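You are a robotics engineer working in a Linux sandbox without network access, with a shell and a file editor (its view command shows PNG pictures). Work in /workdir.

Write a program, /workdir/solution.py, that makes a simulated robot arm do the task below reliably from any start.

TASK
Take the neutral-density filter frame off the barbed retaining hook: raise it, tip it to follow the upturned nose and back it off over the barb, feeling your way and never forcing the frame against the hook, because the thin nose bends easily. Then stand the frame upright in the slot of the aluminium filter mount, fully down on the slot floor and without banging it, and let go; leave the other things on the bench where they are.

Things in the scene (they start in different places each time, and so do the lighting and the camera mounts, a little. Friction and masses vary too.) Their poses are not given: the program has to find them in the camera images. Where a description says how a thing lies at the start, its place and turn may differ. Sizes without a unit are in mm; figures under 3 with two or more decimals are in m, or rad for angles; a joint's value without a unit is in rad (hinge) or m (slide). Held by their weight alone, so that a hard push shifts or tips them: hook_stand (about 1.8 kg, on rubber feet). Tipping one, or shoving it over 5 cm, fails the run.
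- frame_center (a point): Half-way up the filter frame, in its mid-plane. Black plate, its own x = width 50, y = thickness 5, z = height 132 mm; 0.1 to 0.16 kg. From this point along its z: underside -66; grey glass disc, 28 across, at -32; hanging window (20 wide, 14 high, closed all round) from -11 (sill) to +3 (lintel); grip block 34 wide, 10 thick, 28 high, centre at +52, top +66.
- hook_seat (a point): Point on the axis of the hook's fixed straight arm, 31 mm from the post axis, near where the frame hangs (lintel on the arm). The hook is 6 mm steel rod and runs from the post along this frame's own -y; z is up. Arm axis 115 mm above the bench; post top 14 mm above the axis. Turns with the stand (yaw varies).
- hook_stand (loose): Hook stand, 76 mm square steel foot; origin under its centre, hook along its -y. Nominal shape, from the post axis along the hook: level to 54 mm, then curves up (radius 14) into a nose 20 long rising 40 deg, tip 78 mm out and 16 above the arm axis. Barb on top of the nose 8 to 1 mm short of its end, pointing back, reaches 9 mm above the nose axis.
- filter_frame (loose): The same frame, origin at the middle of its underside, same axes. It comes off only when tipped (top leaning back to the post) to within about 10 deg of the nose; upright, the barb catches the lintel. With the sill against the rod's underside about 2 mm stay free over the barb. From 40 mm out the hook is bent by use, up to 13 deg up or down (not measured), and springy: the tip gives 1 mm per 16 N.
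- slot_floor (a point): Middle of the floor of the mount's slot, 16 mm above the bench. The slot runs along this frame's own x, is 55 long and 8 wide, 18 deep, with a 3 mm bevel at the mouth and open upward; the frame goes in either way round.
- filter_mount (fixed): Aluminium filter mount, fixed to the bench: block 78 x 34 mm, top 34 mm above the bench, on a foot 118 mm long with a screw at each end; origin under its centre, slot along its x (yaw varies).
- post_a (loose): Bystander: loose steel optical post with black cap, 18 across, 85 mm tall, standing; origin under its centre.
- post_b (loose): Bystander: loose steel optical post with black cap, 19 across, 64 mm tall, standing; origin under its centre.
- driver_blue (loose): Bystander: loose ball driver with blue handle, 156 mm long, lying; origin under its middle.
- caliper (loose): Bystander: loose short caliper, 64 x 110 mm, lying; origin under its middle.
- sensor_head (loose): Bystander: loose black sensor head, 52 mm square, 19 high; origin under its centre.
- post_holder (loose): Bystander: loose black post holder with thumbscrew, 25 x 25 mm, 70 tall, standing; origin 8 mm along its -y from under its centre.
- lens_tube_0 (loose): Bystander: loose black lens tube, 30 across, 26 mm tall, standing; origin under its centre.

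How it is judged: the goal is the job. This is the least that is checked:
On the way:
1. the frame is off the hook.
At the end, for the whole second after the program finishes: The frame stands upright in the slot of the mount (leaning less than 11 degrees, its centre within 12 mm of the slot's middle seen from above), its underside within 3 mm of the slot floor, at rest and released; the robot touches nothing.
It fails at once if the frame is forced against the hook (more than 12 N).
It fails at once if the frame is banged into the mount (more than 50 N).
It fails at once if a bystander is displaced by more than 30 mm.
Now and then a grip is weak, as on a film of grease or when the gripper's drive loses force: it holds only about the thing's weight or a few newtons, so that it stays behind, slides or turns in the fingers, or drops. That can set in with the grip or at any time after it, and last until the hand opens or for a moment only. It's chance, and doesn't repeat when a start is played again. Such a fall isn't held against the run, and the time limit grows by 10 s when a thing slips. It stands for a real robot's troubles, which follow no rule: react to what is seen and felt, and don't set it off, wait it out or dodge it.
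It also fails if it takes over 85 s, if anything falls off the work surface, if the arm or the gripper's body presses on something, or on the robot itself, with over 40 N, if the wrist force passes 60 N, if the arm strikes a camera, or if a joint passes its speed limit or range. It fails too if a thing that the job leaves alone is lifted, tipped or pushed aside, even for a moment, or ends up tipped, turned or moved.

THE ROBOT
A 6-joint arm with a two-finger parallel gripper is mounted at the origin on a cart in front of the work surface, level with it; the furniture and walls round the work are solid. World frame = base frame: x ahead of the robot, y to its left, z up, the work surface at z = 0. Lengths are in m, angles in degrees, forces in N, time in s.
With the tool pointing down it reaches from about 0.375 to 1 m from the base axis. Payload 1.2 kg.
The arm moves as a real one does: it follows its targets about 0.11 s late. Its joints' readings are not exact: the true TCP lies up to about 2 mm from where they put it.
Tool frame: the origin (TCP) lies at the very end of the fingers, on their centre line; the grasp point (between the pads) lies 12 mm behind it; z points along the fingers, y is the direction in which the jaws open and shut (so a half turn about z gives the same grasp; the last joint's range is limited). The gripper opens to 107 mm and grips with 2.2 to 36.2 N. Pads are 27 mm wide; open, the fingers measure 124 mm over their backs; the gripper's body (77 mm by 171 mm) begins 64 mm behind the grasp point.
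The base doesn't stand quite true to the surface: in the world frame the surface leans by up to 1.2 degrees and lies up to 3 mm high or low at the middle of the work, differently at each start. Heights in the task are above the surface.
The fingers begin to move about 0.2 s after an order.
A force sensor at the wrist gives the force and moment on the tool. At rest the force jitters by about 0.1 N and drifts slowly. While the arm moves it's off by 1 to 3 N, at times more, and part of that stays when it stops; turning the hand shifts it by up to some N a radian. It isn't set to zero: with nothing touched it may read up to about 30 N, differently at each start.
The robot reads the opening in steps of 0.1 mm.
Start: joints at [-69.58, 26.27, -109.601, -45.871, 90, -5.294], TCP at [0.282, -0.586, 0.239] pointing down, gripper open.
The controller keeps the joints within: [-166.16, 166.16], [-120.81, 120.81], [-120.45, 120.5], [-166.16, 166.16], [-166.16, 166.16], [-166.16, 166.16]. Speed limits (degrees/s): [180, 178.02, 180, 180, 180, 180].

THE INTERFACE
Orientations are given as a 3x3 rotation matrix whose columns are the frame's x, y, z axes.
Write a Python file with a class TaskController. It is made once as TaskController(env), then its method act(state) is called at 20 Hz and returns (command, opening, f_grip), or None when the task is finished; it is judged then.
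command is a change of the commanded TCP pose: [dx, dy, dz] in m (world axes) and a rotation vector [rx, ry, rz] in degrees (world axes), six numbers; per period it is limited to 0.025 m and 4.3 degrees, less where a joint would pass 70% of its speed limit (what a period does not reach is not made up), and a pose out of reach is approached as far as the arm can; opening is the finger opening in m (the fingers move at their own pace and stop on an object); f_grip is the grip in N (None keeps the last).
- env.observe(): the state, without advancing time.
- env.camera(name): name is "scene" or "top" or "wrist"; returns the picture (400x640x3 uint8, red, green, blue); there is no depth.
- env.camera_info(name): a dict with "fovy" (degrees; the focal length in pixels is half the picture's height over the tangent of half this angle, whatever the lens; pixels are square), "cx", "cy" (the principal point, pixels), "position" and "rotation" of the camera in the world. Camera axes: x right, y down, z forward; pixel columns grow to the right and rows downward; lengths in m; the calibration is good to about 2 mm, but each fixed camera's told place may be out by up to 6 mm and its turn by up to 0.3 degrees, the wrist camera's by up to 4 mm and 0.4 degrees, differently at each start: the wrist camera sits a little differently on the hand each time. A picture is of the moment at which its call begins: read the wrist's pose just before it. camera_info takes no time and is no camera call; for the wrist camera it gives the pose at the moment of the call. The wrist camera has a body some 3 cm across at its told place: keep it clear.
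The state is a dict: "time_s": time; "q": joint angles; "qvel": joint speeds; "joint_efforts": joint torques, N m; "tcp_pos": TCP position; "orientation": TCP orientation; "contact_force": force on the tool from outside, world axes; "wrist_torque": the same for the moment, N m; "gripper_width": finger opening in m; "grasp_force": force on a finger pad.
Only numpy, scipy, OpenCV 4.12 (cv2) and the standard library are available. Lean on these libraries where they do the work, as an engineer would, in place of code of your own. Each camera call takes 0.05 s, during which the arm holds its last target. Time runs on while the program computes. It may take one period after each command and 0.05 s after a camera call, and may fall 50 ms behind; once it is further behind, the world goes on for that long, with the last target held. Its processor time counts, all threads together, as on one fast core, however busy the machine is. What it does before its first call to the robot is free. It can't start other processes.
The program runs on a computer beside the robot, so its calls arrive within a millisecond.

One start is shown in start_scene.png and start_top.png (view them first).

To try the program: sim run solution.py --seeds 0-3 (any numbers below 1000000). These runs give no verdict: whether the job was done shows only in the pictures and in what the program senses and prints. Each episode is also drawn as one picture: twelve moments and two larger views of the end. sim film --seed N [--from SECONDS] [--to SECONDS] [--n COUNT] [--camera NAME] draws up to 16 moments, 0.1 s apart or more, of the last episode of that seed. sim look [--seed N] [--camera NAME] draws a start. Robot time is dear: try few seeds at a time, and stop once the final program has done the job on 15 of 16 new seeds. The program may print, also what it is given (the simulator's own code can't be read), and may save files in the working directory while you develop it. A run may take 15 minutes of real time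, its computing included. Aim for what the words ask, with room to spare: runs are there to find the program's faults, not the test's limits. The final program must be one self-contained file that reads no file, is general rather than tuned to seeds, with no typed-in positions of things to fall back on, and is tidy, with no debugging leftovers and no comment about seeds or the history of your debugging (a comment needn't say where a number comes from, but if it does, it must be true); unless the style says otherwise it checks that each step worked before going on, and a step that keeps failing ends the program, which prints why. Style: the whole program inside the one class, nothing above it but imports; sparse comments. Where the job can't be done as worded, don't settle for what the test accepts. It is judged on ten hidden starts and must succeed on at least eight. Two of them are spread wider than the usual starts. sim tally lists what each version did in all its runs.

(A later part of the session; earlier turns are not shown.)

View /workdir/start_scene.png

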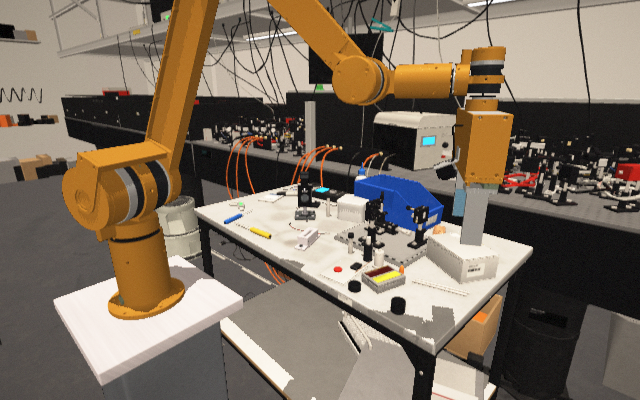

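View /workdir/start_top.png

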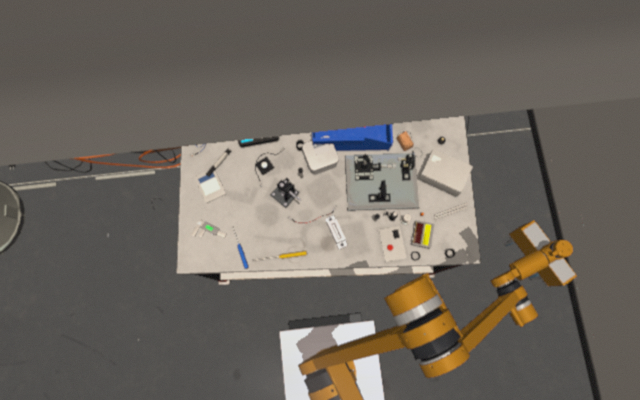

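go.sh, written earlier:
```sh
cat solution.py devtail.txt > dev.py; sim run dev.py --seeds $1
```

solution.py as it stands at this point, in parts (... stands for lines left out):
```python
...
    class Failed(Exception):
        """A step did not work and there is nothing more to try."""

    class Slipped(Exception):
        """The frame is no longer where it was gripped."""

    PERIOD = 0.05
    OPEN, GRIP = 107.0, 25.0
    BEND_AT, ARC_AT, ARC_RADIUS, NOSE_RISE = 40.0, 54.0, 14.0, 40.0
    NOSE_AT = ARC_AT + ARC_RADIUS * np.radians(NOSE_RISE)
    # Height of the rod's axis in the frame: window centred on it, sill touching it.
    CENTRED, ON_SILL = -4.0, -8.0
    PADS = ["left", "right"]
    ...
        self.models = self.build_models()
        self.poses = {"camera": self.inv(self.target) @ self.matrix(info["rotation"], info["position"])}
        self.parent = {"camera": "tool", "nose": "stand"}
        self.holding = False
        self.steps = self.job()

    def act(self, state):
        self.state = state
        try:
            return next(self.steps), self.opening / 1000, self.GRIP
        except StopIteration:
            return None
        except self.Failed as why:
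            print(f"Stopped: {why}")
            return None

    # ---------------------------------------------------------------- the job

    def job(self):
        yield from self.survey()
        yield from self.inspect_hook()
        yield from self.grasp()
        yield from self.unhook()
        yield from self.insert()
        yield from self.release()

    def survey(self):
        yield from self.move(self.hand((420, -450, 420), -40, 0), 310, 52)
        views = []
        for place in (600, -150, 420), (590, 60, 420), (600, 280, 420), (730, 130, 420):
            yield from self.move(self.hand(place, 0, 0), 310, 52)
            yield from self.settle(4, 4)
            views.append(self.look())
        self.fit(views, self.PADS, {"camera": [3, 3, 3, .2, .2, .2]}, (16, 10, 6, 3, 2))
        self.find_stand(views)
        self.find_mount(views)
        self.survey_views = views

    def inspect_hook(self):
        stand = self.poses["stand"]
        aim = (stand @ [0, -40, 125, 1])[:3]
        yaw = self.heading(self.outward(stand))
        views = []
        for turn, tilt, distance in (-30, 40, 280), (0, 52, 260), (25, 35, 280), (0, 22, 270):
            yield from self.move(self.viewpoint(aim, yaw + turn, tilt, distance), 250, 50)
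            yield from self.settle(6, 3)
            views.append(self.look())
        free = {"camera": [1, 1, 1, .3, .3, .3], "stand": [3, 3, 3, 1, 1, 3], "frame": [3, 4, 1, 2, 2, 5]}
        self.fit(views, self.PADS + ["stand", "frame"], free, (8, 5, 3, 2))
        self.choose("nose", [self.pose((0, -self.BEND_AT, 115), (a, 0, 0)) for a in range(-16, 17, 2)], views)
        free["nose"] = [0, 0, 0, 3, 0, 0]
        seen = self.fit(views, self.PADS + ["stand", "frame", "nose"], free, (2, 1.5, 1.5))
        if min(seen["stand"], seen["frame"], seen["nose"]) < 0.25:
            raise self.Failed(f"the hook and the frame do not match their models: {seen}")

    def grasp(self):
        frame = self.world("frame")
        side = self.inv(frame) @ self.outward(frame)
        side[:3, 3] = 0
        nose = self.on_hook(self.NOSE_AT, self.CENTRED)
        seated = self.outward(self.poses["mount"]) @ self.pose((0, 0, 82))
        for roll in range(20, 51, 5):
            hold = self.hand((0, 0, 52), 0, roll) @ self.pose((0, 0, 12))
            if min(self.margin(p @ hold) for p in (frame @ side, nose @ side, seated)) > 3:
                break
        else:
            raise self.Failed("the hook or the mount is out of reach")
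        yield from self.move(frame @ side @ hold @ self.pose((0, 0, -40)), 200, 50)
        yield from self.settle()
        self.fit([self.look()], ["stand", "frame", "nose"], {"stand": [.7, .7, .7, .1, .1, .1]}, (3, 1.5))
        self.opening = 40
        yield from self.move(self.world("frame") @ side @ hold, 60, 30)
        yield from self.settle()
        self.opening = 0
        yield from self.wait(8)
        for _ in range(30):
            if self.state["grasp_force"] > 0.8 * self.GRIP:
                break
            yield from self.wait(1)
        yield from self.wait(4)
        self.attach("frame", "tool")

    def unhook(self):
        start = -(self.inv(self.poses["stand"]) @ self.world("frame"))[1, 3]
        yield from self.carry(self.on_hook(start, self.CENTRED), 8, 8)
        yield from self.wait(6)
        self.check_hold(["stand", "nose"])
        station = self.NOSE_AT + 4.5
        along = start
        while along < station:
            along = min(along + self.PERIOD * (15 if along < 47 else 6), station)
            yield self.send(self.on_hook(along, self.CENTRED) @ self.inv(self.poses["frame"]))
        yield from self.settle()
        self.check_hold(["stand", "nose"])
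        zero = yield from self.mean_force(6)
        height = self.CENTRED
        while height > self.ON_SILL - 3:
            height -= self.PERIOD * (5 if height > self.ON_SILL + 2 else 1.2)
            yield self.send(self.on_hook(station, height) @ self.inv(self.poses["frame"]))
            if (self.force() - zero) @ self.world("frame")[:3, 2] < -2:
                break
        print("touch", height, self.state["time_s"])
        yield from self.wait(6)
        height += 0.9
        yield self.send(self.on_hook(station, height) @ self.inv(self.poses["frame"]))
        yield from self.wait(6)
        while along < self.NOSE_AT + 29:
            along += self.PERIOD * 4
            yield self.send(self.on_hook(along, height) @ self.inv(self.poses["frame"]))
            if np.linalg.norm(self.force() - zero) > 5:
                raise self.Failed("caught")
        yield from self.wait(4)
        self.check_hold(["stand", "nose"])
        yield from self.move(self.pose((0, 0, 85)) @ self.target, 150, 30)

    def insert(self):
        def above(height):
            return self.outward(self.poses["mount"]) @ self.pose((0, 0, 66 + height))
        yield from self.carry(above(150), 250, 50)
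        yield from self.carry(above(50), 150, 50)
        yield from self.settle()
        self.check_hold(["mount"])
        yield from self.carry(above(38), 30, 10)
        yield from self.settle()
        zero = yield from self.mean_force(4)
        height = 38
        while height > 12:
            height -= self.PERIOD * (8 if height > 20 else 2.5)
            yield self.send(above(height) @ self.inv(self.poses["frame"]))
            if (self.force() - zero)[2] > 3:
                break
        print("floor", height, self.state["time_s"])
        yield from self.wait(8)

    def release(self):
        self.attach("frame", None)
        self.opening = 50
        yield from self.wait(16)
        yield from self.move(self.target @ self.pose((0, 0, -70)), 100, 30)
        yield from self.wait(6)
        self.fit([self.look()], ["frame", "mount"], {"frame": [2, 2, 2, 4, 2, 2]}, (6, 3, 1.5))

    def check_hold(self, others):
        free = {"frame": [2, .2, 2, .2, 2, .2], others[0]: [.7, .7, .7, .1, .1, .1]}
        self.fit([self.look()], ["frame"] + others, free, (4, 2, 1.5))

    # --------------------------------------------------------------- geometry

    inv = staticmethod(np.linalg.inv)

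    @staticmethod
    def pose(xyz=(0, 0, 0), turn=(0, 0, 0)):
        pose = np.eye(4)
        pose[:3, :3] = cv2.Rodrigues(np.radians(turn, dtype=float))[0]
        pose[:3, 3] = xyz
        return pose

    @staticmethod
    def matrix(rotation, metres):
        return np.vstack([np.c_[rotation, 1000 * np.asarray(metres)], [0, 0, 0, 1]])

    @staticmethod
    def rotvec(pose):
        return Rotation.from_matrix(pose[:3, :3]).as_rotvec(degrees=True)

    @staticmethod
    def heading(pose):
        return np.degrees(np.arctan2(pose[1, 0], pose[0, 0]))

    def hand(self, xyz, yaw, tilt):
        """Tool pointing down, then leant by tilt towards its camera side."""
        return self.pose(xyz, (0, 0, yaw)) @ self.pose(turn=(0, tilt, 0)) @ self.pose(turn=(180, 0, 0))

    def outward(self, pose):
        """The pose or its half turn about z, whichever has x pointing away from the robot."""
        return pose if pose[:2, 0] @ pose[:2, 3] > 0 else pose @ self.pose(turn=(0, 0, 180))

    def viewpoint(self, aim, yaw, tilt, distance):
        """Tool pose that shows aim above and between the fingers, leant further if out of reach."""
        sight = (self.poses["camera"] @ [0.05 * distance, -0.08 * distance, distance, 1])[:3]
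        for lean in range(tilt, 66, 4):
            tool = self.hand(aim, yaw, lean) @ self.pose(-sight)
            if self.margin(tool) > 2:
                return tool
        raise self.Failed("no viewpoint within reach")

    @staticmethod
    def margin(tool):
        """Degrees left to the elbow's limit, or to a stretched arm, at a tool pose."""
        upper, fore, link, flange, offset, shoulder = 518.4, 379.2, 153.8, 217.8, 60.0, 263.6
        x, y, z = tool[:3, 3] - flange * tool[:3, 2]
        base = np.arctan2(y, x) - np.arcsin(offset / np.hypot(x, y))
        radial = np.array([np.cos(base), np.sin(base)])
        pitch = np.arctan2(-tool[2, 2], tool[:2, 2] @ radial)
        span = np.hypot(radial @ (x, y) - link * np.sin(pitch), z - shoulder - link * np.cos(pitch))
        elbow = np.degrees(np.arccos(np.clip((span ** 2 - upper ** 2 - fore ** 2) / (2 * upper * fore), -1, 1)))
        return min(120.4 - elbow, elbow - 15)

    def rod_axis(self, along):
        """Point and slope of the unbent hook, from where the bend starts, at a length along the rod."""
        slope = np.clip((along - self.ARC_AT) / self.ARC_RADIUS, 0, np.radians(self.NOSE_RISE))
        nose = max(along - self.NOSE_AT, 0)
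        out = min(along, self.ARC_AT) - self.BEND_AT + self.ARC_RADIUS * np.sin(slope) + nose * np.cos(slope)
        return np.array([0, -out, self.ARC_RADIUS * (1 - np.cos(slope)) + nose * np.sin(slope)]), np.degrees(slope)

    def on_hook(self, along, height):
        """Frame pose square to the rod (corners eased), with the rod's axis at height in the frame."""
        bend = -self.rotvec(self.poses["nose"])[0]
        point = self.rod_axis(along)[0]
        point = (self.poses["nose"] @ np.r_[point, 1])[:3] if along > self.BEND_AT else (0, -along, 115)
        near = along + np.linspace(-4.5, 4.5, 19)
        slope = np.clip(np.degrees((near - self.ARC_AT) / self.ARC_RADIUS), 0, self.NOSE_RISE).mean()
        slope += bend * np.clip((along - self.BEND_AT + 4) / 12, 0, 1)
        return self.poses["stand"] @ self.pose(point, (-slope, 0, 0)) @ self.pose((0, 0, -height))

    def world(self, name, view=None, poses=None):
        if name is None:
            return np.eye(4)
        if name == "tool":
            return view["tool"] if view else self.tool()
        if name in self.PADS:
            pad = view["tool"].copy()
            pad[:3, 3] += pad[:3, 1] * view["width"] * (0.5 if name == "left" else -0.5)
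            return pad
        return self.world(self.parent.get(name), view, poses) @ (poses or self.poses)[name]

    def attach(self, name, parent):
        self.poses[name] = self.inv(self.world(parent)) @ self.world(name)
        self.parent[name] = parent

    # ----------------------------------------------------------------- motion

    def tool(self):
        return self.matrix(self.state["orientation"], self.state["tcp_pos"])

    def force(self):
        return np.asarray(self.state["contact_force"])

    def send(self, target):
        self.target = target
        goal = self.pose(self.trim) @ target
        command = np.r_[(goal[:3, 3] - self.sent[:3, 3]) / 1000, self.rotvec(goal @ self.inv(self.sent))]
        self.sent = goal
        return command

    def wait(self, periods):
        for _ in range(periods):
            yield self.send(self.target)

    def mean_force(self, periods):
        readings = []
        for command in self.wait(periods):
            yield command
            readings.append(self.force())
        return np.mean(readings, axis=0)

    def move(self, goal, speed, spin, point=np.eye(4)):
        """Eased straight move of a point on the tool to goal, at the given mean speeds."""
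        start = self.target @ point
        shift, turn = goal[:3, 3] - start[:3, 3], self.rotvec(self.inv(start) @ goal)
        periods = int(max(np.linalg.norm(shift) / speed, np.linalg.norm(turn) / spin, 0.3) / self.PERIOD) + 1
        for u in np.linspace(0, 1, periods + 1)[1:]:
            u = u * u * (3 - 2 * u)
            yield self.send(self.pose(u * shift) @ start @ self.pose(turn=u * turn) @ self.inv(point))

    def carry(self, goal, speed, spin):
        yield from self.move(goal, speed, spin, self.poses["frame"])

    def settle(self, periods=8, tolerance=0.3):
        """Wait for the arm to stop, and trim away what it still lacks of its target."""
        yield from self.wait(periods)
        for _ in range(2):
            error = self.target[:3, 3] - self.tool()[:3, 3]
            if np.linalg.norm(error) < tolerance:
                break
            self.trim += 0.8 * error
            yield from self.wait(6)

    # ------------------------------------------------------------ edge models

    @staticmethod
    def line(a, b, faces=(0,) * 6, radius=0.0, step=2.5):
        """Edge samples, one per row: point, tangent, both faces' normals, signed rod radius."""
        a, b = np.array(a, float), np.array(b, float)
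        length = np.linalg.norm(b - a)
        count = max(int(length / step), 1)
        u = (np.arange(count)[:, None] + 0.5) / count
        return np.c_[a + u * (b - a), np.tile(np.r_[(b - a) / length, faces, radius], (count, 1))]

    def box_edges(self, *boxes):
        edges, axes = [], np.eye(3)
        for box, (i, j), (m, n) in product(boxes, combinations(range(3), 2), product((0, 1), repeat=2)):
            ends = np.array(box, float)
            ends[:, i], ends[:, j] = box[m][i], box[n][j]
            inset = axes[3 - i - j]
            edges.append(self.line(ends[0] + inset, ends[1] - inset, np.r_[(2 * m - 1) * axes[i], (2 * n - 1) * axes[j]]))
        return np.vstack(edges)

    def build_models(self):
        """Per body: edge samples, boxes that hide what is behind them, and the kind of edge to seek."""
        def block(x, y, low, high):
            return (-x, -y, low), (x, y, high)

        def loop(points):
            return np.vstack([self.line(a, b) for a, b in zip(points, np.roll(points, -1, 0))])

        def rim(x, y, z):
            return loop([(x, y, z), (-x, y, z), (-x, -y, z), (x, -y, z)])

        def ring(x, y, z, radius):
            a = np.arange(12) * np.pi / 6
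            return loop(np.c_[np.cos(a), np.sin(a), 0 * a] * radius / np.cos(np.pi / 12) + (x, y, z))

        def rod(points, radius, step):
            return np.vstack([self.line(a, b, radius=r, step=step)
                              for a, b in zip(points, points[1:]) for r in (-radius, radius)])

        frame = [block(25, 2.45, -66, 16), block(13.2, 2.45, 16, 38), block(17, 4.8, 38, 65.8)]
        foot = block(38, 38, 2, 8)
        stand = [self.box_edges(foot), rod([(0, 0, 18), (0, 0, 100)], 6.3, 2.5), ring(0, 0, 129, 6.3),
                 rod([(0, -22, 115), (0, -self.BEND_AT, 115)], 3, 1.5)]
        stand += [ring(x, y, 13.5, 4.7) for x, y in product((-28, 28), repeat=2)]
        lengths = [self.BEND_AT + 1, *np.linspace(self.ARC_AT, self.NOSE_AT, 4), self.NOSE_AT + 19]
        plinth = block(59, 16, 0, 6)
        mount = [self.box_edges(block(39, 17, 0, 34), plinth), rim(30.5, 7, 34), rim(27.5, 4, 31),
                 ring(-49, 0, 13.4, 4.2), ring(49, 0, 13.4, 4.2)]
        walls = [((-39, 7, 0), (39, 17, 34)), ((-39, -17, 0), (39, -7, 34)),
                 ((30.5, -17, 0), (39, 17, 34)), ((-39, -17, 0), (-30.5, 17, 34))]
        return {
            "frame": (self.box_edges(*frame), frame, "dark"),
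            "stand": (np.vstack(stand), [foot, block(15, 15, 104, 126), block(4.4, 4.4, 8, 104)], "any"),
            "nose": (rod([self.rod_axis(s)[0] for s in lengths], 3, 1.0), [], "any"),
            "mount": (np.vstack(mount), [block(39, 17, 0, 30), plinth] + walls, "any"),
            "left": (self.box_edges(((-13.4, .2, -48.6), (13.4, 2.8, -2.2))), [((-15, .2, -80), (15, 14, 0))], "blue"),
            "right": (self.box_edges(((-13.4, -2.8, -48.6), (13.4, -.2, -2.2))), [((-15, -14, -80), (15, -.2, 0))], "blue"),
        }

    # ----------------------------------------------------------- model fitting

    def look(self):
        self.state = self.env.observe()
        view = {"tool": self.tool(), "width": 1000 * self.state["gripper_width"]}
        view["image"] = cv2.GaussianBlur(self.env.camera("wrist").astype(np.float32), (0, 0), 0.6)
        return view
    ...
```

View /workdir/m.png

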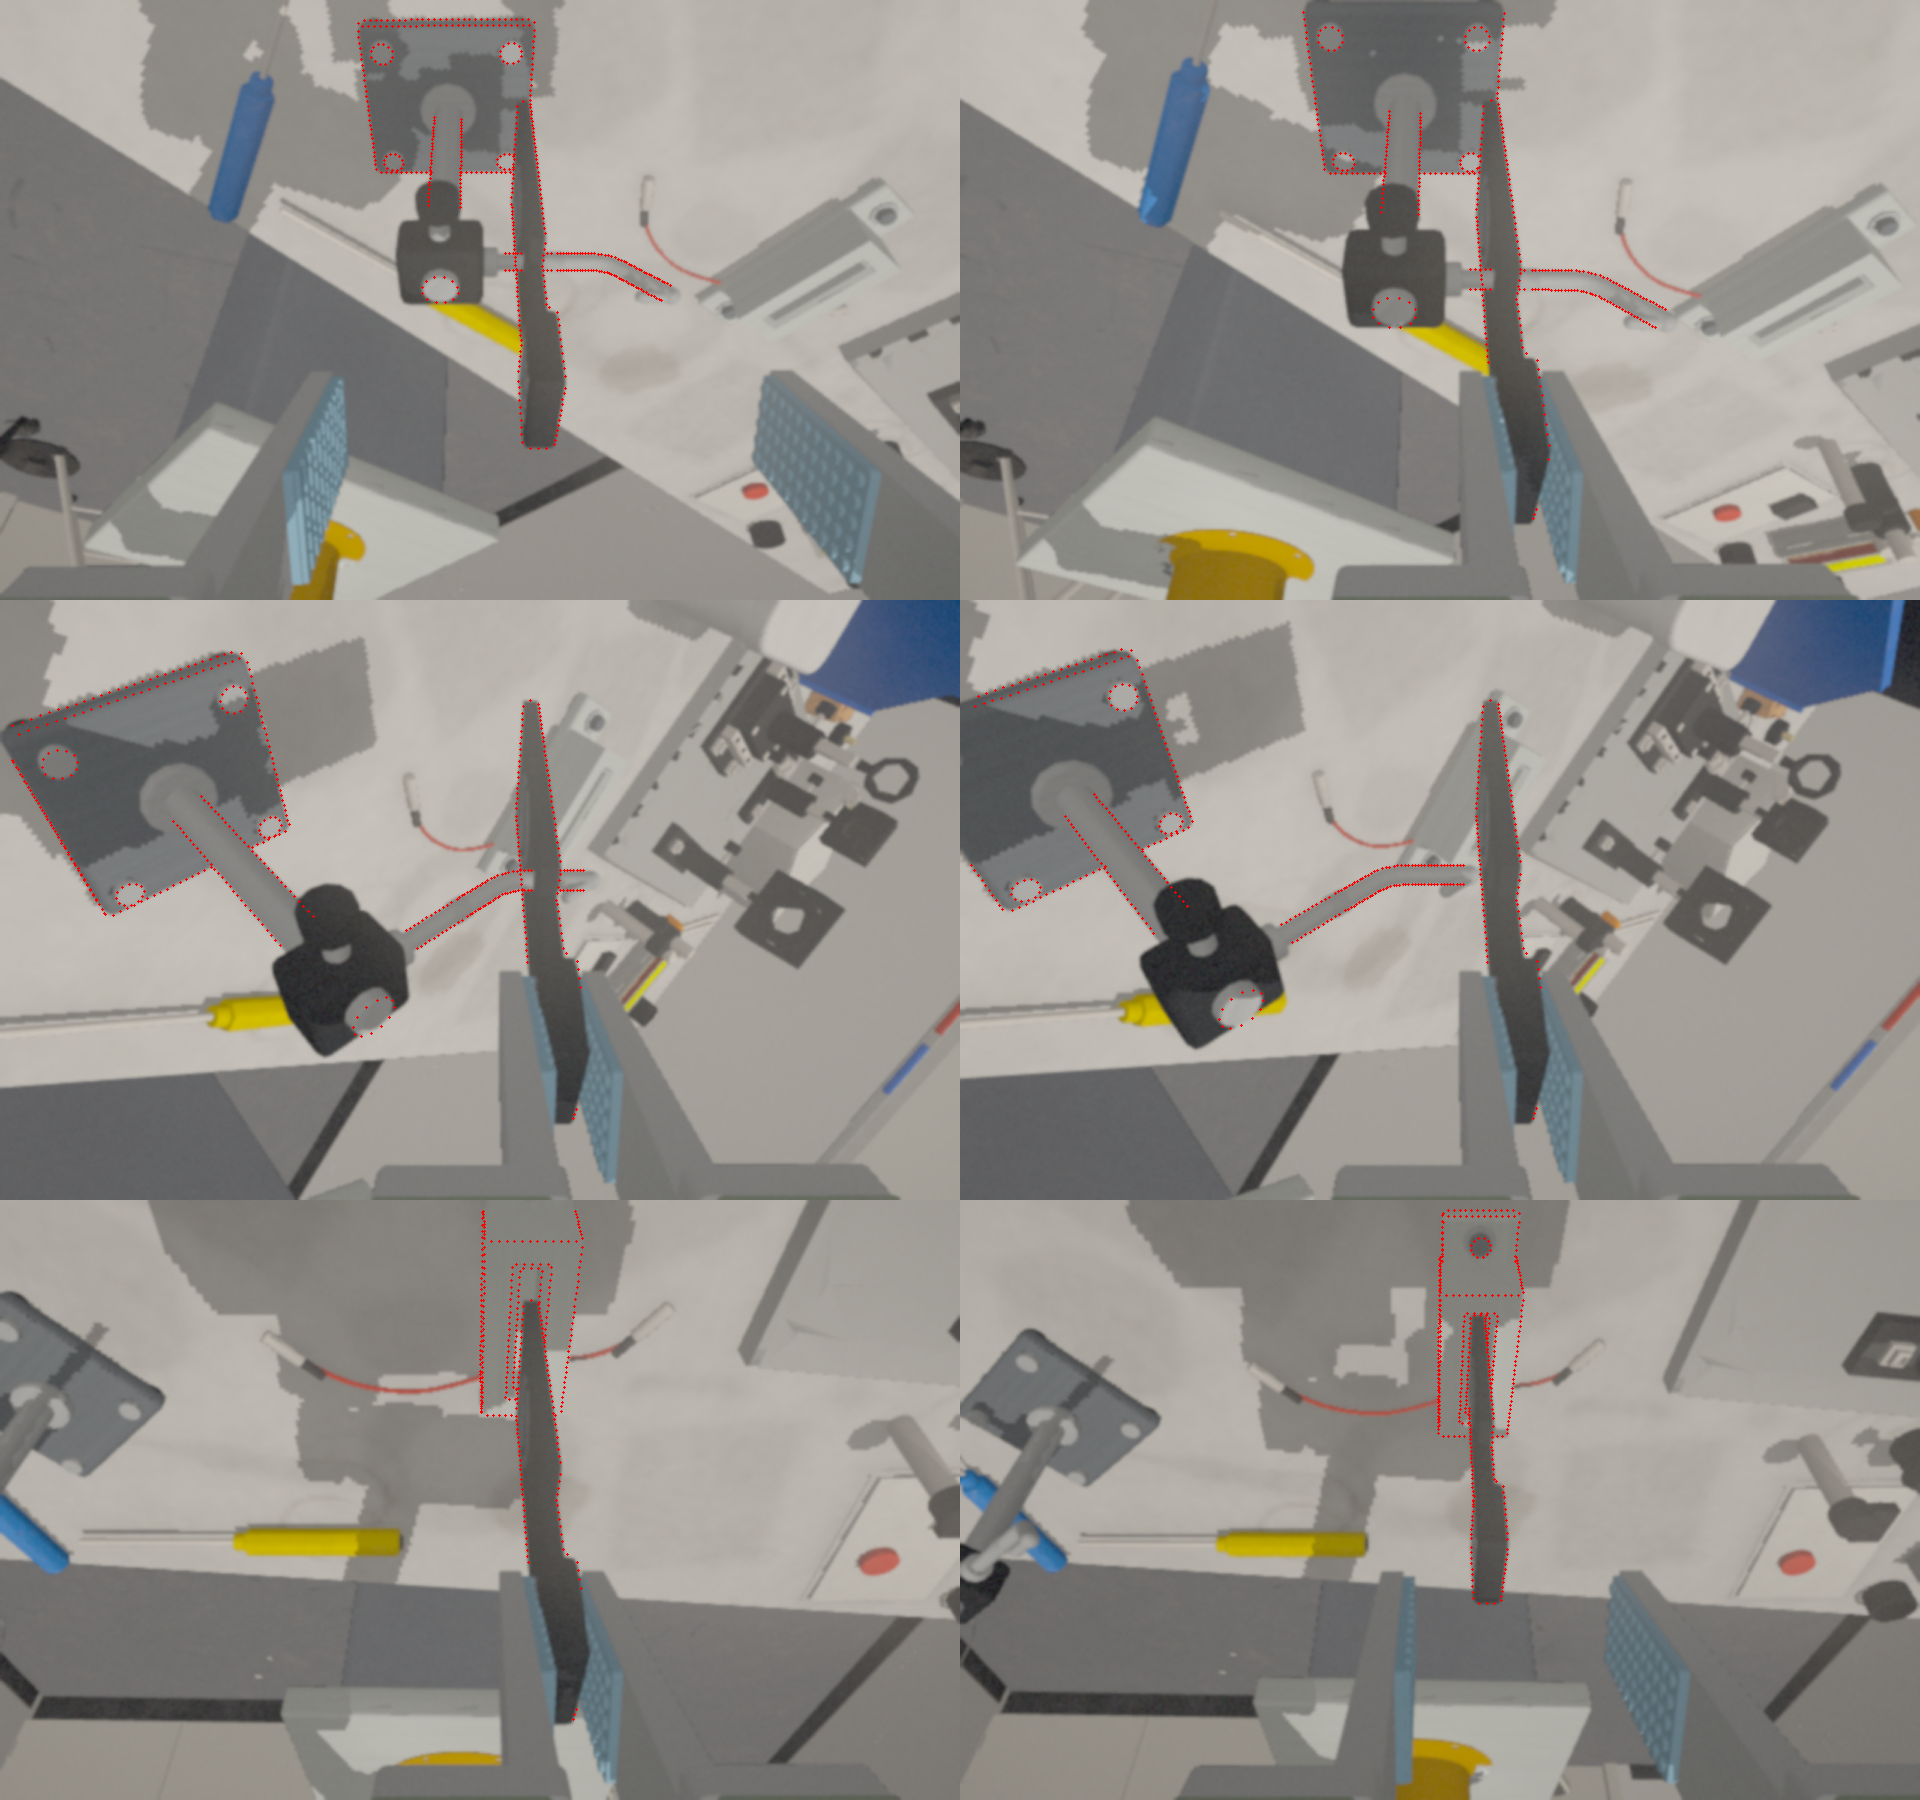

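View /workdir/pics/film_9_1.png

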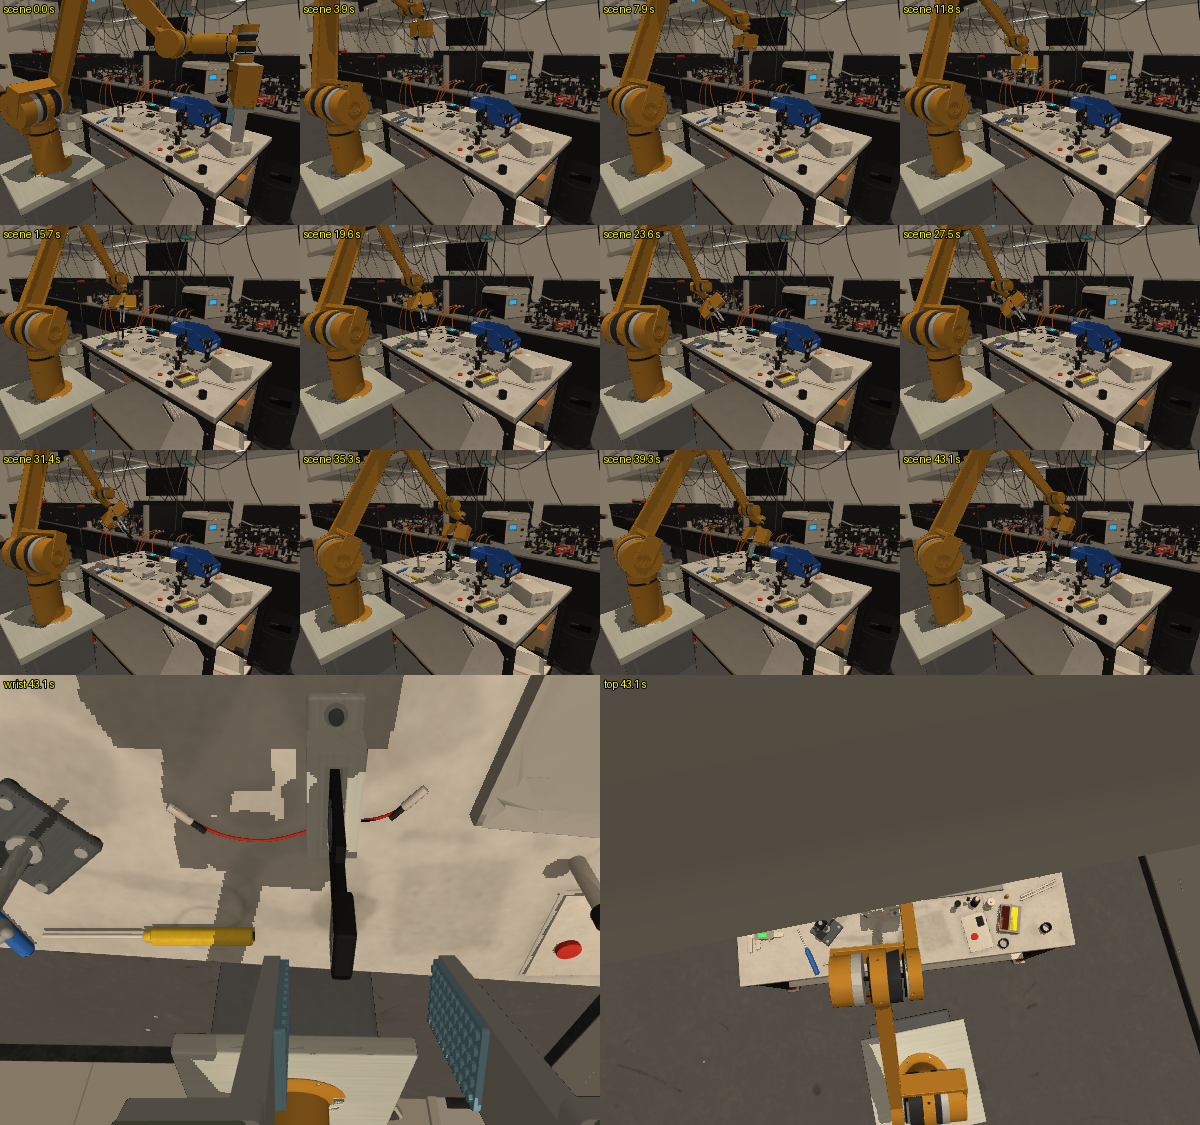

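```bash
cd /workdir; python3 - <<'E'
s=open('solution.py').read()
a=s.index("    def act(self, state):"); b=s.index("    # --------------------------------------------------------------- geometry")
new='''    def act(self, state):
        self.state = state
        try:
            fault = self.grip_fault()
            command = self.steps.throw(self.Retry(fault)) if fault else next(self.steps)
            return command, self.opening / 1000, self.GRIP
        except StopIteration:
            return None
        except self.Failed as why:
            print(f"Stopped: {why}")
            return None

    # ---------------------------------------------------------------- the job

    def job(self):
        yield from self.survey()
        yield from self.inspect_hook()
        place = "hook"
        for _ in range(5):
            try:
                yield from self.grasp()
                if place == "hook":
                    yield from self.unhook()
                else:
                    yield from self.carry(self.world("frame") @ self.pose((0, 0, 30)), 25, 10)
                yield from self.insert()
            except self.Retry as why:
                print(f"Starting over: {why}")
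                yield from self.hang_back()
            yield from self.let_go()
            place = yield from self.find_frame()
            if place == "seated":
                return
        raise self.Failed("the frame is still not seated after five grips")

    def survey(self):
        yield from self.move(self.hand((420, -450, 420), -40, 0), 310, 52)
        views = []
        for place in (600, -150, 420), (590, 60, 420), (600, 280, 420), (730, 130, 420):
            yield from self.move(self.hand(place, 0, 0), 310, 52)
            yield from self.settle(4, 4)
            views.append(self.look())
        self.fit(views, self.PADS, {"camera": [3, 3, 3, .2, .2, .2]}, (16, 10, 6, 3, 2))
        self.find_stand(views)
        self.find_mount(views)
        self.survey_views = views

    def look_round(self, body, aim, angles):
        """Pictures of a point of a body, from (turn, tilt, distance) viewpoints."""
        pose, views = self.poses[body], []
        yaw = self.heading(self.outward(pose))
        for turn, tilt, distance in angles:
            yield from self.move(self.viewpoint((pose @ [*aim, 1])[:3], yaw + turn, tilt, distance), 250, 50)
            yield from self.settle(6, 3)
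            views.append(self.look())
        return views

    def inspect_hook(self):
        """Measure the stand, the hanging frame, the bend of the nose and the camera's true place."""
        angles = (-30, 40, 280), (0, 52, 260), (25, 35, 280), (0, 22, 270)
        views = yield from self.look_round("stand", (0, -40, 125), angles)
        free = {"camera": [1, 1, 1, .3, .3, .3], "stand": [3, 3, 3, 1, 1, 3], "frame": [3, 4, 1, 2, 2, 5]}
        self.fit(views, self.PADS + ["stand", "frame"], free, (8, 5, 3, 2))
        self.choose("nose", [self.pose((0, -self.BEND_AT, 115), (a, 0, 0)) for a in range(-16, 17, 2)], views)
        free["nose"] = [0, 0, 0, 3, 0, 0]
        seen = self.fit(views, self.PADS + ["stand", "frame", "nose"], free, (2, 1.5, 1.5))
        if min(seen["stand"], seen["frame"], seen["nose"]) < 0.3:
            raise self.Failed(f"the hook and the frame do not match their models: {seen}")
        self.fit(self.survey_views + views, ["mount"], {"mount": [2, 2, 2, .3, .3, 1]}, (2.5, 1.5))

    def grasp(self):
        """Grip the block by its faces, the hand rolled in their plane as far as the elbow needs."""
        frame = self.world("frame")
        side = self.inv(frame) @ self.outward(frame)
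        stops = [frame @ side, self.in_slot(16)]
        if self.parent["frame"] == "stand":
            stops += [self.on_hook(along, self.CENTRED) @ side for along in (50, self.NOSE_AT, self.CLEAR_AT)]
        for roll in range(20, 56, 5):
            hold = self.hand((0, 0, 52), 0, roll) @ self.pose((0, 0, 12))
            if min(self.margin(stop @ hold) for stop in stops) > 3:
                break
        else:
            raise self.Failed("the hook or the mount is out of reach")
        self.opening = self.OPEN
        yield from self.move(frame @ side @ hold @ self.pose((0, 0, -42)), 200, 50)
        yield from self.settle()
        yield from self.wait_for_frame()
        self.opening = 45
        yield from self.move(self.world("frame") @ side @ hold, 60, 30)
        yield from self.settle()
        self.opening = 0
        for _ in range(24):
            yield from self.wait(1)
            if self.state["grasp_force"] > 0.8 * self.GRIP:
                break
        yield from self.wait(3)
        if not 8.5 < self.width() < 11.5:
            raise self.Retry(f"the fingers closed to {self.width():.1f} mm, not on the block")
        self.attach("frame", "tool")
        self.holding = True
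        self.seen_hold = self.see_hold(self.look(), self.poses["frame"])
        if self.distance(self.seen_hold, self.poses["frame"]) > 4:
            self.poses["frame"] = self.seen_hold

    def wait_for_frame(self):
        """Refresh the pose of the frame and its support, until it has stopped swinging."""
        support = self.parent["frame"]
        self.fit([self.look()], [support, "frame"], {support: [.5, .5, .5, .1, .1, .1]}, (3, 1.5))
        for _ in range(20):
            before = self.poses["frame"]
            seen = self.fit([self.look()], ["frame"], {"frame": [.3, 2, .1, 2, 2, 2]}, (8, 4, 2, 1.5))["frame"]
            if seen > 0.4 and self.distance(before, self.poses["frame"]) < 2.5:
                self.poses["frame"] = before
                return
            yield from self.wait(3)
        raise self.Retry("the frame does not come to rest")

    # ------------------------------------------------------------ on the hook

    def unhook(self):
        lengths = np.arange(20, self.NOSE_AT + 12, 0.25)
        hanging = self.world("frame")[:3, 3]
        self.along = min(lengths, key=lambda s: np.linalg.norm(self.on_hook(s, 0)[:3, 3] - hanging))
        self.height = self.CENTRED
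        yield from self.carry(self.on_hook(self.along, self.height), 8, 12)
        yield from self.wait(5)
        self.check_hold("stand", 2.5)
        self.zero = yield from self.mean_force(3)
        for station, gap in (4.5, 0.7), (6, 0.3), (6, 0):
            if not (yield from self.slide(self.NOSE_AT + station, drift=0.06)):
                raise self.Retry("the frame is held up on the hook")
            yield from self.settle()
            self.check_hold("stand", 2.5)
            yield from self.feel_sill(gap)
            self.check_hold(None, 1.5)
            if (yield from self.slide(self.CLEAR_AT)):
                break
            print("The barb caught the frame; backing off to feel for the rod again")
            yield from self.back_off()
            self.height += 1.5
        else:
            raise self.Retry("the frame does not pass the barb")
        self.along = None
        yield from self.move(self.pose((0, 0, 85)) @ self.target, 130, 30)

    def hook_step(self):
        return self.send(self.on_hook(self.along, self.height) @ self.inv(self.poses["frame"]))

    def slide(self, goal, drift=0.0):
        """Follow the rod, giving way to a touch on the sill or the lintel. False if held up.

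        drift lets the force zero follow the sensor's shift while the hand turns.
        """
        for _ in range(300):
            load = self.load()
            if abs(load[1]) > 3 or np.linalg.norm(load) > 5:
                return False
            if np.linalg.norm(load) < 1.5:
                self.zero += drift * (self.force() - self.zero)
            self.height -= 0.03 * (load[2] - np.clip(load[2], -1.2, 1.2))
            speed = np.interp(self.along - self.NOSE_AT, (-20, -15, 3, 6, 17, 23), (14, 6, 6, 3.5, 3.5, 10))
            step = self.PERIOD * speed * np.clip((3.5 - abs(load[2])) / 2, 0, 1)
            self.along += np.clip(goal - self.along, -step, step)
            yield self.hook_step()
            if abs(goal - self.along) < 1e-6:
                return True
        return False

    def back_off(self):
        """Retrace the last few millimetres, to take the load off the hook."""
        for step in (1, 0.5, 0.5, 0.5, 0.5, 0, 0, 0, 0, 0, 0):
            self.along = max(self.along - step, 26)
            yield self.hook_step()

    def feel_sill(self, gap):
        """Raise the frame until its sill touches the rod's underside, then leave gap there."""
        self.zero = yield from self.mean_force(5)
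        presses = [0.0]
        while np.mean(presses[-2:]) < 1.0:
            if self.height < self.ON_SILL - 4:
                raise self.Retry("the sill was not felt to touch the rod")
            self.height -= self.PERIOD * (3 if self.height > self.ON_SILL + 3 else 1.5)
            yield self.hook_step()
            presses.append(-self.load()[2])
        reached = (self.inv(self.world("frame")) @ self.on_hook(self.along, 0))[2, 3]
        self.height = reached + presses[-1] / self.STIFFNESS + gap
        for _ in range(10):
            yield self.hook_step()

    def hang_back(self):
        """If the frame is held and still threaded on the hook, return it to the straight arm."""
        self.holding = False
        if self.along is not None and self.width() > 4:
            yield from self.back_off()
            self.zero = yield from self.mean_force(2)
            if self.along < self.NOSE_AT + 8:
                self.height = max(self.height, self.CENTRED)
            if (yield from self.slide(self.NOSE_AT + 5 if self.along > self.NOSE_AT + 5 else self.along)):
                self.height = self.CENTRED
                yield from self.slide(33, drift=0.06)
            while self.height < 0 and self.load()[2] < 1:
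                self.height += 0.2
                yield self.hook_step()
            yield from self.wait(3)
        self.along = None

    # ----------------------------------------------------------- at the mount

    def in_slot(self, height):
        """Frame pose upright over the slot, its underside at height above the bench."""
        return self.outward(self.poses["mount"]) @ self.pose((0, 0, 66 + height))

    def over_slot(self, height, shift=(0, 0)):
        pose = self.in_slot(height) @ self.pose((*shift, 0))
        frame = self.world("frame")
        return pose if pose[:3, 0] @ frame[:3, 0] > 0 else pose @ self.pose(turn=(0, 0, 180))

    def insert(self):
        if self.world("frame")[2, 3] > 160:
            yield from self.carry(self.over_slot(135), 200, 45)
            yield from self.wait(2)
            self.check_hold(None)
        shift = np.zeros(2)
        for _ in range(4):
            yield from self.carry(self.over_slot(48, shift), 110, 30)
            yield from self.settle(6, 0.5)
            self.check_hold("mount")
            yield from self.carry(self.over_slot(39, shift), 25, 15)
            yield from self.wait(4)
            self.zero = yield from self.mean_force(3)
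            self.check_hold(None)
            height = 39
            while height > 11 and (load := self.force() - self.zero)[2] < 2.5:
                sideways = (load @ self.in_slot(0)[:3, :3])[:2]
                shift += 0.03 * (sideways - np.clip(sideways, -1, 1))
                height -= self.PERIOD * (8 if height > 20 else 3)
                yield self.send(self.over_slot(height, shift) @ self.inv(self.poses["frame"]))
            if height < 19.5:
                break
            before = self.poses["frame"]
            self.check_hold(None)
            if (self.inv(self.poses["mount"]) @ self.world("frame"))[2, 3] < 66 + 19:
                break
            print("The frame stopped short of the slot floor; lifting it to try again")
            if self.distance(before, self.poses["frame"]) < 1:
                sideways = (load @ self.in_slot(0)[:3, :3])[:2]
                shift += 1.5 * sideways / max(np.linalg.norm(sideways), 0.5)
        else:
            raise self.Failed("the frame does not go down into the slot")
        yield from self.move(self.pose((0, 0, 0.5)) @ self.target, 10, 10)

    def let_go(self):
        self.holding = False
        self.attach("frame", None)
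        self.opening = self.OPEN if self.width() > 30 else 60
        yield from self.wait(12)
        yield from self.move(self.pose((0, 0, 25)) @ self.target @ self.pose((0, 0, -50)), 100, 30)
        self.opening = self.OPEN
        yield from self.wait(8)

    def find_frame(self):
        """Where the released frame is: "seated", elsewhere in the "slot", or on the "hook"."""
        left = self.world("frame")
        views = [self.look()]
        near = min(("mount", "stand"), key=lambda n: np.linalg.norm(self.poses[n][:2, 3] - left[:2, 3]))
        for attempt in range(2):
            self.parent["frame"] = near
            if near == "mount":
                guesses = [self.pose((0, 0, z), (lean, 0, 0)) @ self.pose((0, 0, 66))
                           for z in (16, 24, 32) for lean in range(-12, 13, 2)]
            else:
                guesses = [self.pose((self.inv(self.poses["stand"]) @ self.on_hook(s, 0))[:3, 3], (lean, 0, 0))
                           for s in np.arange(22, self.NOSE_AT + 12, 2.5) for lean in (0, -8, 8, -16, -28)]
            self.choose("frame", guesses, views, 3)
            seen = self.fit(views, ["frame"], {"frame": [2, 2, 1, 4, 2, 5]}, (8, 5, 3, 1.5))["frame"]
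            frame = self.poses["frame"]
            if seen > 0.45 and near == "mount":
                underside = (frame @ [0, 0, -66, 1])[:3]
                down = underside[2] < 18.5 and np.linalg.norm(underside[:2]) < 6
                if down and frame[2, 2] > np.cos(np.radians(8)):
                    return "seated"
            if seen > 0.45 and attempt:
                return "slot" if near == "mount" else "hook"
            if not attempt:
                aim = (0, 0, 95) if near == "mount" else (0, -40, 125)
                views = yield from self.look_round(near, aim, [(-25, 35, 290), (0, 22, 280)])
        raise self.Failed("the frame has fallen: it is neither on the hook nor in the slot")

    # ------------------------------------------------------ watching the grip

    def grip_fault(self):
        if not self.holding:
            return None
        if self.width() < 4:
            return "the frame has left the fingers"
        if self.along is not None and self.along < self.NOSE_AT + 17:
            if self.state["grasp_force"] < 0.3 * self.GRIP or not 8 < self.width() < 12:
                return "the grip has weakened"
        return None

    def see_hold(self, view, guess):
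        """The frame's pose in the hand as the picture shows it."""
        kept, self.poses["frame"] = self.poses["frame"], guess
        free = {"frame": [2, .15, 2, .15, 2, .15]}
        seen = self.fit([view], ["frame"], free, (4, 2, 1.5))["frame"]
        if seen < 0.65:
            block = guess @ self.pose((0, 0, 52))
            slid = [block @ self.pose((0, 0, z), (0, a, 0)) @ self.pose((0, 0, -52))
                    for z in range(-24, 13, 4) for a in range(-24, 25, 6)]
            self.choose("frame", [self.poses["frame"]] + slid, [view], 2)
            seen = self.fit([view], ["frame"], free, (6, 3, 1.5))["frame"]
        hold, self.poses["frame"] = self.poses["frame"], kept
        if seen < 0.35:
            raise self.Retry("the frame is not seen in the fingers")
        return hold

    def check_hold(self, near, limit=np.inf):
        """Allow for any slip of the frame in the fingers, and refresh the pose of the body near it."""
        view = self.look()
        hold = self.see_hold(view, self.seen_hold)
        slip = self.distance(hold, self.seen_hold)
        if slip > 1.2:
            self.poses["frame"] = hold @ self.inv(self.seen_hold) @ self.poses["frame"]
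            self.seen_hold = hold
        if slip > limit:
            raise self.Retry(f"the frame slipped {slip:.1f} mm in the fingers")
        if near:
            bodies = [near, "nose"] if near == "stand" else [near]
            self.fit([view], bodies, {near: [.4, .4, .4, .05, .05, .1]}, (3, 1.5))

'''
s=s[:a]+new+s[b:]
s=s.replace('''    class Slipped(Exception):
        """The frame is no longer where it was gripped."""''','''    class Retry(Exception):
        """This grip is no good: put the frame down and take it again."""''')
s=s.replace('''    # Height of the rod''','''    CLEAR_AT = NOSE_AT + 29
    # Height of the rod''').replace('''    PADS = [''','''    STIFFNESS = 6.0  # N/mm, of the held frame against the hook
    PADS = [''')
s=s.replace('''        self.holding = False
        self.steps''','''        self.survey_views = []
        self.holding, self.seen_hold = False, None
        self.along, self.height = None, 0.0
        self.zero = self.force()
        self.steps''')
s=s.replace('''    def send(self, target):''','''    def load(self):
        """Force since the last zero, in the frame's axes."""
        return (self.force() - self.zero) @ self.world("frame")[:3, :3]

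    def width(self):
        return 1000 * self.state["gripper_width"]

    def send(self, target):''').replace('"width": 1000 * self.state["gripper_width"]','"width": self.width()').replace('np.asarray(self.state["contact_force"])','np.array(self.state["contact_force"], float)')
s=s.replace('''    def hand(self''','''    @staticmethod
    def distance(a, b):
        """How far apart two poses of the frame put its window or its underside."""
        return np.linalg.norm((a - b) @ [[0, 0], [0, 0], [-4, -66], [1, 1]], axis=0).max()

    def hand(self''')
open('solution.py','w').write(s)
s=open('devtail.txt').read()
s+='''    def feel_sill(s,gap):
        yield from super().feel_sill(gap)
        print('%.1f'%s.state['time_s'],'touch at %.2f'%(s.height-gap))
    def insert(s):
        yield from super().insert()
        print('%.1f'%s.state['time_s'],'floor at',(s.inv(s.poses['mount'])@s.world('frame')@[0,0,-66,1])[:3])
    def find_frame(s):
        r=yield from super().find_frame()
        T=s.poses['frame'];print('%.1f'%s.state['time_s'],'FOUND',r,(T@[0,0,-66,1])[:3],s.rotvec(T));return r
'''
open('devtail.txt','w').write(s)
E
sh go.sh 2-5
```

```text
seed 2: ran (40.76 s, 3.16 s of it while the program computed)
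  peaks (forces smoothed over 0.04 s; joint_speed as a share of its limit): {'wrist_N': 4.95, 'joint_speed': 0.34}
  printed:
    id 20640906
    5.1 0 left=0.53 right=0.75 camera[  81.2   -23.69 -159.07  -12.42  -12.98   89.  ] 
    5.1 1 stand=0.61 frame=0.64 stand[547.36 241.62   1.19   0.57  -0.58   4.51] frame[  0.08 -30.33 115.     0.31  -0.04  -2.94] 
    5.1 2 mount=0.52 mount[560.79 -54.27  -3.89   0.64  -0.28   6.85] 
    5.1 3 mount=0.27 mount[561.85 -63.22  -3.41   1.43   0.19   4.03] 
    5.1 4 mount=0.26 mount[560.28 -42.97  -0.65  -0.55  -0.06   6.64] 
    11.9 5 left=0.52 right=0.77 stand=0.74 frame=0.76 dcamera[-0.72 -0.27  0.2  -0.19  0.17 -0.26] dstand[-3.34 -1.67  0.3   0.08  0.04  0.38] dframe[-0.02  0.01 -0.12 -0.32 -0.    0.07] 
    11.9 6 left=0.52 right=0.76 stand=0.74 frame=0.76 nose=0.67 dcamera[-0.18 -0.06  0.03 -0.04  0.04 -0.05] dstand[-0.01 -0.02  0.45  0.01 -0.    0.04] dframe[ 0.01  0.05 -0.29 -0.01  0.09  0.02] dnose[0.   0.   0.   0.28 0.   0.  ] bend -6.3
    11.9 7 mount=0.56 dmount[-0.75 -1.02  2.06 -0.04  0.09  0.54] 
    13.5 8 stand=0.8 frame=0.86 dstand[-0.07  0.13  0.45  0.04  0.01  0.01] 
    13.6 9 frame=0.86 dframe[-0.03 -0.02 -0.01 -0.02 -0.15  0.02] 
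    15.3 10 frame=0.89 dframe[-1.04  0.01 -0.38  0.17 -0.47  0.19] 
    16.2 11 frame=0.89 dframe[-0.12 -0.05 -0.07  0.07 -0.22  0.1 ] 
    16.2 12 stand=0.76 nose=0.83 dstand[-0.01  0.01  0.39  0.01 -0.01 -0.01] 
    21.5 13 frame=0.88 dframe[-0.21 -0.02 -0.13  0.09 -0.22  0.05] 
    21.5 14 stand=0.73 nose=0.8 dstand[ 0.69  0.76  0.35  0.02 -0.04 -0.04] 
    24.2 touch at -6.77
    24.2 15 frame=0.88 dframe[-0.2  -0.01 -0.04  0.09 -0.23  0.03] 
    31.2 16 frame=0.92 dframe[-0.15 -0.06 -0.19  0.04 -0.09  0.05] 
    32.4 17 frame=0.92 dframe[-0.11 -0.04 -0.13  0.07 -0.27  0.04] 
    32.4 18 mount=0.64 dmount[-0.13 -0.03  0.2   0.03  0.01  0.07] 
    33.2 19 frame=0.92 dframe[-0.06 -0.04 -0.13  0.07 -0.22  0.04] 
    37.6 floor at [ 0.48 -0.33 15.42]
    39.4 20 frame=0.88 dframe[ 0.63 -0.15 -0.84  0.11 -0.93  0.85] 
    39.4 FOUND seated [ 1.7  -0.02 15.17] [ 0.11 -0.93  0.85]
seed 3: ran (43.78 s, 3.12 s of it while the program computed)
  peaks (forces smoothed over 0.04 s; joint_speed as a share of its limit): {'wrist_N': 3.24, 'joint_speed': 0.41}
  printed:
    id 19572134
    5.1 0 left=0.51 right=0.74 camera[  78.01  -23.84 -156.95  -12.68  -12.74   89.2 ] 
    5.1 1 stand=0.55 frame=0.55 stand[657.23  92.98  -1.13   0.34  -1.07 -11.94] frame[ -1.3  -31.73 115.     0.36  -0.3   -1.95] 
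    5.1 2 mount=0.52 mount[495.2  -26.6   -6.74   0.51  -0.76   7.21] 
    5.1 3 mount=0.29 mount[ 654.09 -189.06   -2.78    0.76   -0.53   84.49] 
    5.1 4 mount=0.28 mount[ 717.14 -194.87    2.77    0.65    0.64   85.47] 
    12.0 5 left=0.5 right=0.74 stand=0.7 frame=0.75 dcamera[-0.73 -0.14  0.18 -0.14  0.18 -0.24] dstand[-1.2  -1.18 -0.03  0.03 -0.22  0.23] dframe[ 1.35  0.37 -0.17 -0.46  0.28 -0.36] 
    12.0 6 left=0.49 right=0.73 stand=0.7 frame=0.75 nose=0.67 dcamera[-0.21  0.04  0.01 -0.    0.05 -0.05] dstand[-0.   -0.03  0.18  0.   -0.06  0.01] dframe[ 0.12  0.02 -0.14 -0.    0.1   0.05] dnose[0.   0.   0.   0.39 0.   0.  ] bend 5.6
    12.0 7 mount=0.56 dmount[-0.47 -1.74  1.47 -0.15 -0.23  0.23] 
    13.6 8 stand=0.76 frame=0.81 dstand[-0.   -0.03  0.3  -0.01 -0.01  0.09] 
    13.7 9 frame=0.82 dframe[-0.15 -0.01  0.01  0.05 -0.35  0.16] 
    16.0 10 frame=0.87 dframe[-1.87  0.13 -0.96  0.28 -0.23  0.17] 
    17.0 11 frame=0.89 dframe[ 0.16  0.02  0.06  0.07 -0.37  0.07] 
    17.0 12 stand=0.76 nose=0.6 dstand[ 0.09  0.01  0.34 -0.01  0.   -0.  ] 
    22.9 13 frame=0.87 dframe[-0.42  0.08 -0.26  0.17 -0.23  0.07] 
    22.9 14 stand=0.65 nose=0.7 dstand[ 0.89  0.76  0.21  0.07 -0.02 -0.07] 
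    25.7 touch at -6.88
    25.7 15 frame=0.87 dframe[-0.48  0.08 -0.31  0.17 -0.29  0.07] 
    32.8 16 frame=0.91 dframe[-0.22  0.04 -0.12  0.13 -0.18  0.08] 
    33.9 17 frame=0.91 dframe[ 0.06  0.08 -0.11  0.17 -0.52  0.08] 
    33.9 18 mount=0.41 dmount[ 0.04 -0.25  0.21 -0.01  0.    0.04] 
    34.7 19 frame=0.9 dframe[ 0.06  0.09 -0.1   0.17 -0.53  0.07] 
    38.7 floor at [ 0.13 -0.05 16.32]
    40.5 20 frame=0.72 dframe[ 2.18 -0.48 -1.29  0.99  2.33  0.72] 
    42.3 21 frame=0.82 dframe[-1.84  1.22 -1.69 -0.22 -1.66  0.23] 
    42.3 FOUND seated [ 0.07  0.97 14.34] [-0.22 -1.66  0.23]
seed 4: ran (42.3 s, 2.95 s of it while the program computed)
  peaks (forces smoothed over 0.04 s; joint_speed as a share of its limit): {'wrist_N': 2.34, 'joint_speed': 0.45}
  printed:
    id 24639141
    5.1 0 left=0.47 right=0.65 camera[  77.39  -23.37 -161.71  -12.57  -12.77   89.38] 
    5.1 1 stand=0.65 frame=0.59 stand[501.57 167.57   0.77  -0.47   0.29 -15.1 ] frame[  0.24 -31.94 115.     0.57   0.5   -2.87] 
    5.1 2 mount=0.58 mount[577.27 -39.19  -0.37  -0.4    0.01   7.04] 
    5.1 3 mount=0.34 mount[ 720.49 -195.5     3.02    0.02   -0.52   84.72] 
    5.1 4 mount=0.28 mount[ 643.35 -188.7     0.93    1.04   -0.03   85.23] 
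    12.0 5 left=0.51 right=0.71 stand=0.75 frame=0.72 dcamera[-0.74 -0.25  0.21 -0.19  0.18 -0.27] dstand[-1.1  -2.49  0.7   0.13  0.14  0.27] dframe[-0.24  0.32 -0.22 -0.65 -0.71  0.68] 
    12.0 6 left=0.51 right=0.69 stand=0.75 frame=0.72 nose=0.6 dcamera[-0.14  0.05 -0.02  0.    0.03 -0.05] dstand[-0.01  0.08  0.1   0.02 -0.03  0.02] dframe[ 0.09  0.01 -0.08  0.01  0.11  0.02] dnose[0.   0.   0.   0.91 0.   0.  ] bend 9.1
    12.0 7 mount=0.65 dmount[-0.91 -0.81  1.27 -0.21  0.55  0.48] 
    13.9 8 stand=0.74 frame=0.81 dstand[-0.14  0.02  0.15 -0.   -0.   -0.01] 
    13.9 9 frame=0.81 dframe[-0.01 -0.02 -0.01  0.02 -0.04  0.06] 
    16.3 10 frame=0.85 dframe[-1.8   0.14 -1.03  0.27 -0.18  0.15] 
    17.2 11 frame=0.86 dframe[ 0.24  0.03  0.05  0.1  -0.45  0.1 ] 
    17.2 12 stand=0.76 nose=0.64 dstand[ 0.14 -0.04  0.39 -0.01 -0.02 -0.03] 
    23.1 13 frame=0.85 dframe[-0.07  0.06 -0.14  0.12 -0.39  0.03] 
    23.1 14 stand=0.64 nose=0.44 dstand[ 0.44  0.68 -0.41  0.06  0.04  0.03] 
    26.0 touch at -7.03
    26.0 15 frame=0.84 dframe[-0.1   0.06 -0.11  0.12 -0.35  0.03] 
    33.1 16 frame=0.91 dframe[ 0.25  0.02 -0.08  0.09 -0.4   0.05] 
    34.3 17 frame=0.9 dframe[ 0.24  0.03 -0.02  0.09 -0.46  0.03] 
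    34.3 18 mount=0.59 dmount[ 0.15  0.16  0.35  0.02  0.   -0.04] 
    35.0 19 frame=0.9 dframe[ 0.27  0.03  0.03  0.09 -0.56  0.03] 
    39.2 floor at [ 0.2  -0.12 15.87]
    41.0 20 frame=0.88 dframe[-0.    0.14 -0.54  0.22 -0.34  0.5 ] 
    41.0 FOUND seated [ 0.39  0.4  15.46] [ 0.22 -0.34  0.5 ]
seed 5: ran (42.44 s, 2.94 s of it while the program computed)
  peaks (forces smoothed over 0.04 s; joint_speed as a share of its limit): {'wrist_N': 3.22, 'joint_speed': 0.43}
  printed:
    id 20296747
    5.1 0 left=0.51 right=0.69 camera[  75.59  -24.35 -160.23  -12.55  -12.91   89.03] 
    5.1 1 stand=0.64 frame=0.74 stand[532.25 285.79   3.67   1.09  -0.31 -18.68] frame[  0.25 -31.4  115.     0.18   0.04  -3.34] 
    5.1 2 mount=0.56 mount[536.24   8.6   -3.3    0.99  -0.31   7.37] 
    5.1 3 mount=0.29 mount[534.67  16.46  -2.89  -2.54  -0.56   9.49] 
    5.1 4 mount=0.29 mount[ 643.48 -188.37   -1.39    0.83   -0.12   85.26] 
    12.0 5 left=0.52 right=0.68 stand=0.76 frame=0.75 dcamera[-1.26 -0.04  0.15 -0.17  0.3  -0.42] dstand[-2.68 -2.82 -0.49 -0.09  0.15  0.26] dframe[-0.14 -0.18 -0.18 -0.3  -0.16  0.32] 
    12.0 6 left=0.52 right=0.63 stand=0.77 frame=0.75 nose=0.74 dcamera[-0.49  0.2  -0.04  0.01  0.11 -0.16] dstand[-0.06  0.14  0.25  0.04 -0.06  0.12] dframe[ 0.1   0.03 -0.07  0.01  0.09  0.04] dnose[ 0.    0.    0.   -0.25  0.    0.  ] bend -11.8
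    12.0 7 mount=0.65 dmount[-0.73 -2.01  1.36  0.15 -0.14  0.37] 
    13.9 8 stand=0.81 frame=0.85 dstand[-0.1  -0.02  0.19 -0.01 -0.02  0.04] 
    14.0 9 frame=0.87 dframe[-0.11 -0.03  0.01  0.02 -0.13  0.12] 
    16.3 10 frame=0.86 dframe[-2.7   0.1  -2.02  0.25 -0.17  0.27] 
    17.2 11 frame=0.9 dframe[ 0.14 -0.01 -0.07  0.11 -0.4   0.15] 
    17.2 12 stand=0.83 nose=0.74 dstand[ 0.22  0.04  0.53 -0.02 -0.01 -0.01] 
    23.1 13 frame=0.88 dframe[-0.07  0.01  0.08  0.12 -0.08  0.1 ] 
    23.1 14 stand=0.76 nose=0.65 dstand[-0.23  0.53 -0.37  0.03  0.03 -0.01] 
    26.3 touch at -7.29
    26.3 15 frame=0.88 dframe[-0.07  0.02  0.02  0.11 -0.03  0.1 ] 
    33.3 16 frame=0.92 dframe[ 0.1  -0.02 -0.21  0.07 -0.04  0.11] 
    34.4 17 frame=0.93 dframe[ 0.17 -0.   -0.15  0.12 -0.53  0.13] 
    34.4 18 mount=0.68 dmount[-0.55  1.03  0.41  0.01 -0.    0.11] 
    35.2 19 frame=0.93 dframe[ 0.19  0.   -0.16  0.11 -0.68  0.11] 
    39.3 floor at [ 0.12 -0.06 15.89]
    41.1 20 frame=0.91 dframe[ 0.13  0.43 -0.91  0.25 -0.49  1.05] 
    41.1 FOUND seated [ 0.69  0.72 15.09] [ 0.25 -0.49  1.05]
seed 2 drawn, picture: /workdir/pics/film_13_2.png
seed 3 drawn, picture: /workdir/pics/film_13_3.png
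seed 4 drawn, picture: /workdir/pics/film_13_4.png
seed 5 drawn, picture: /workdir/pics/film_13_5.png
4 run
```

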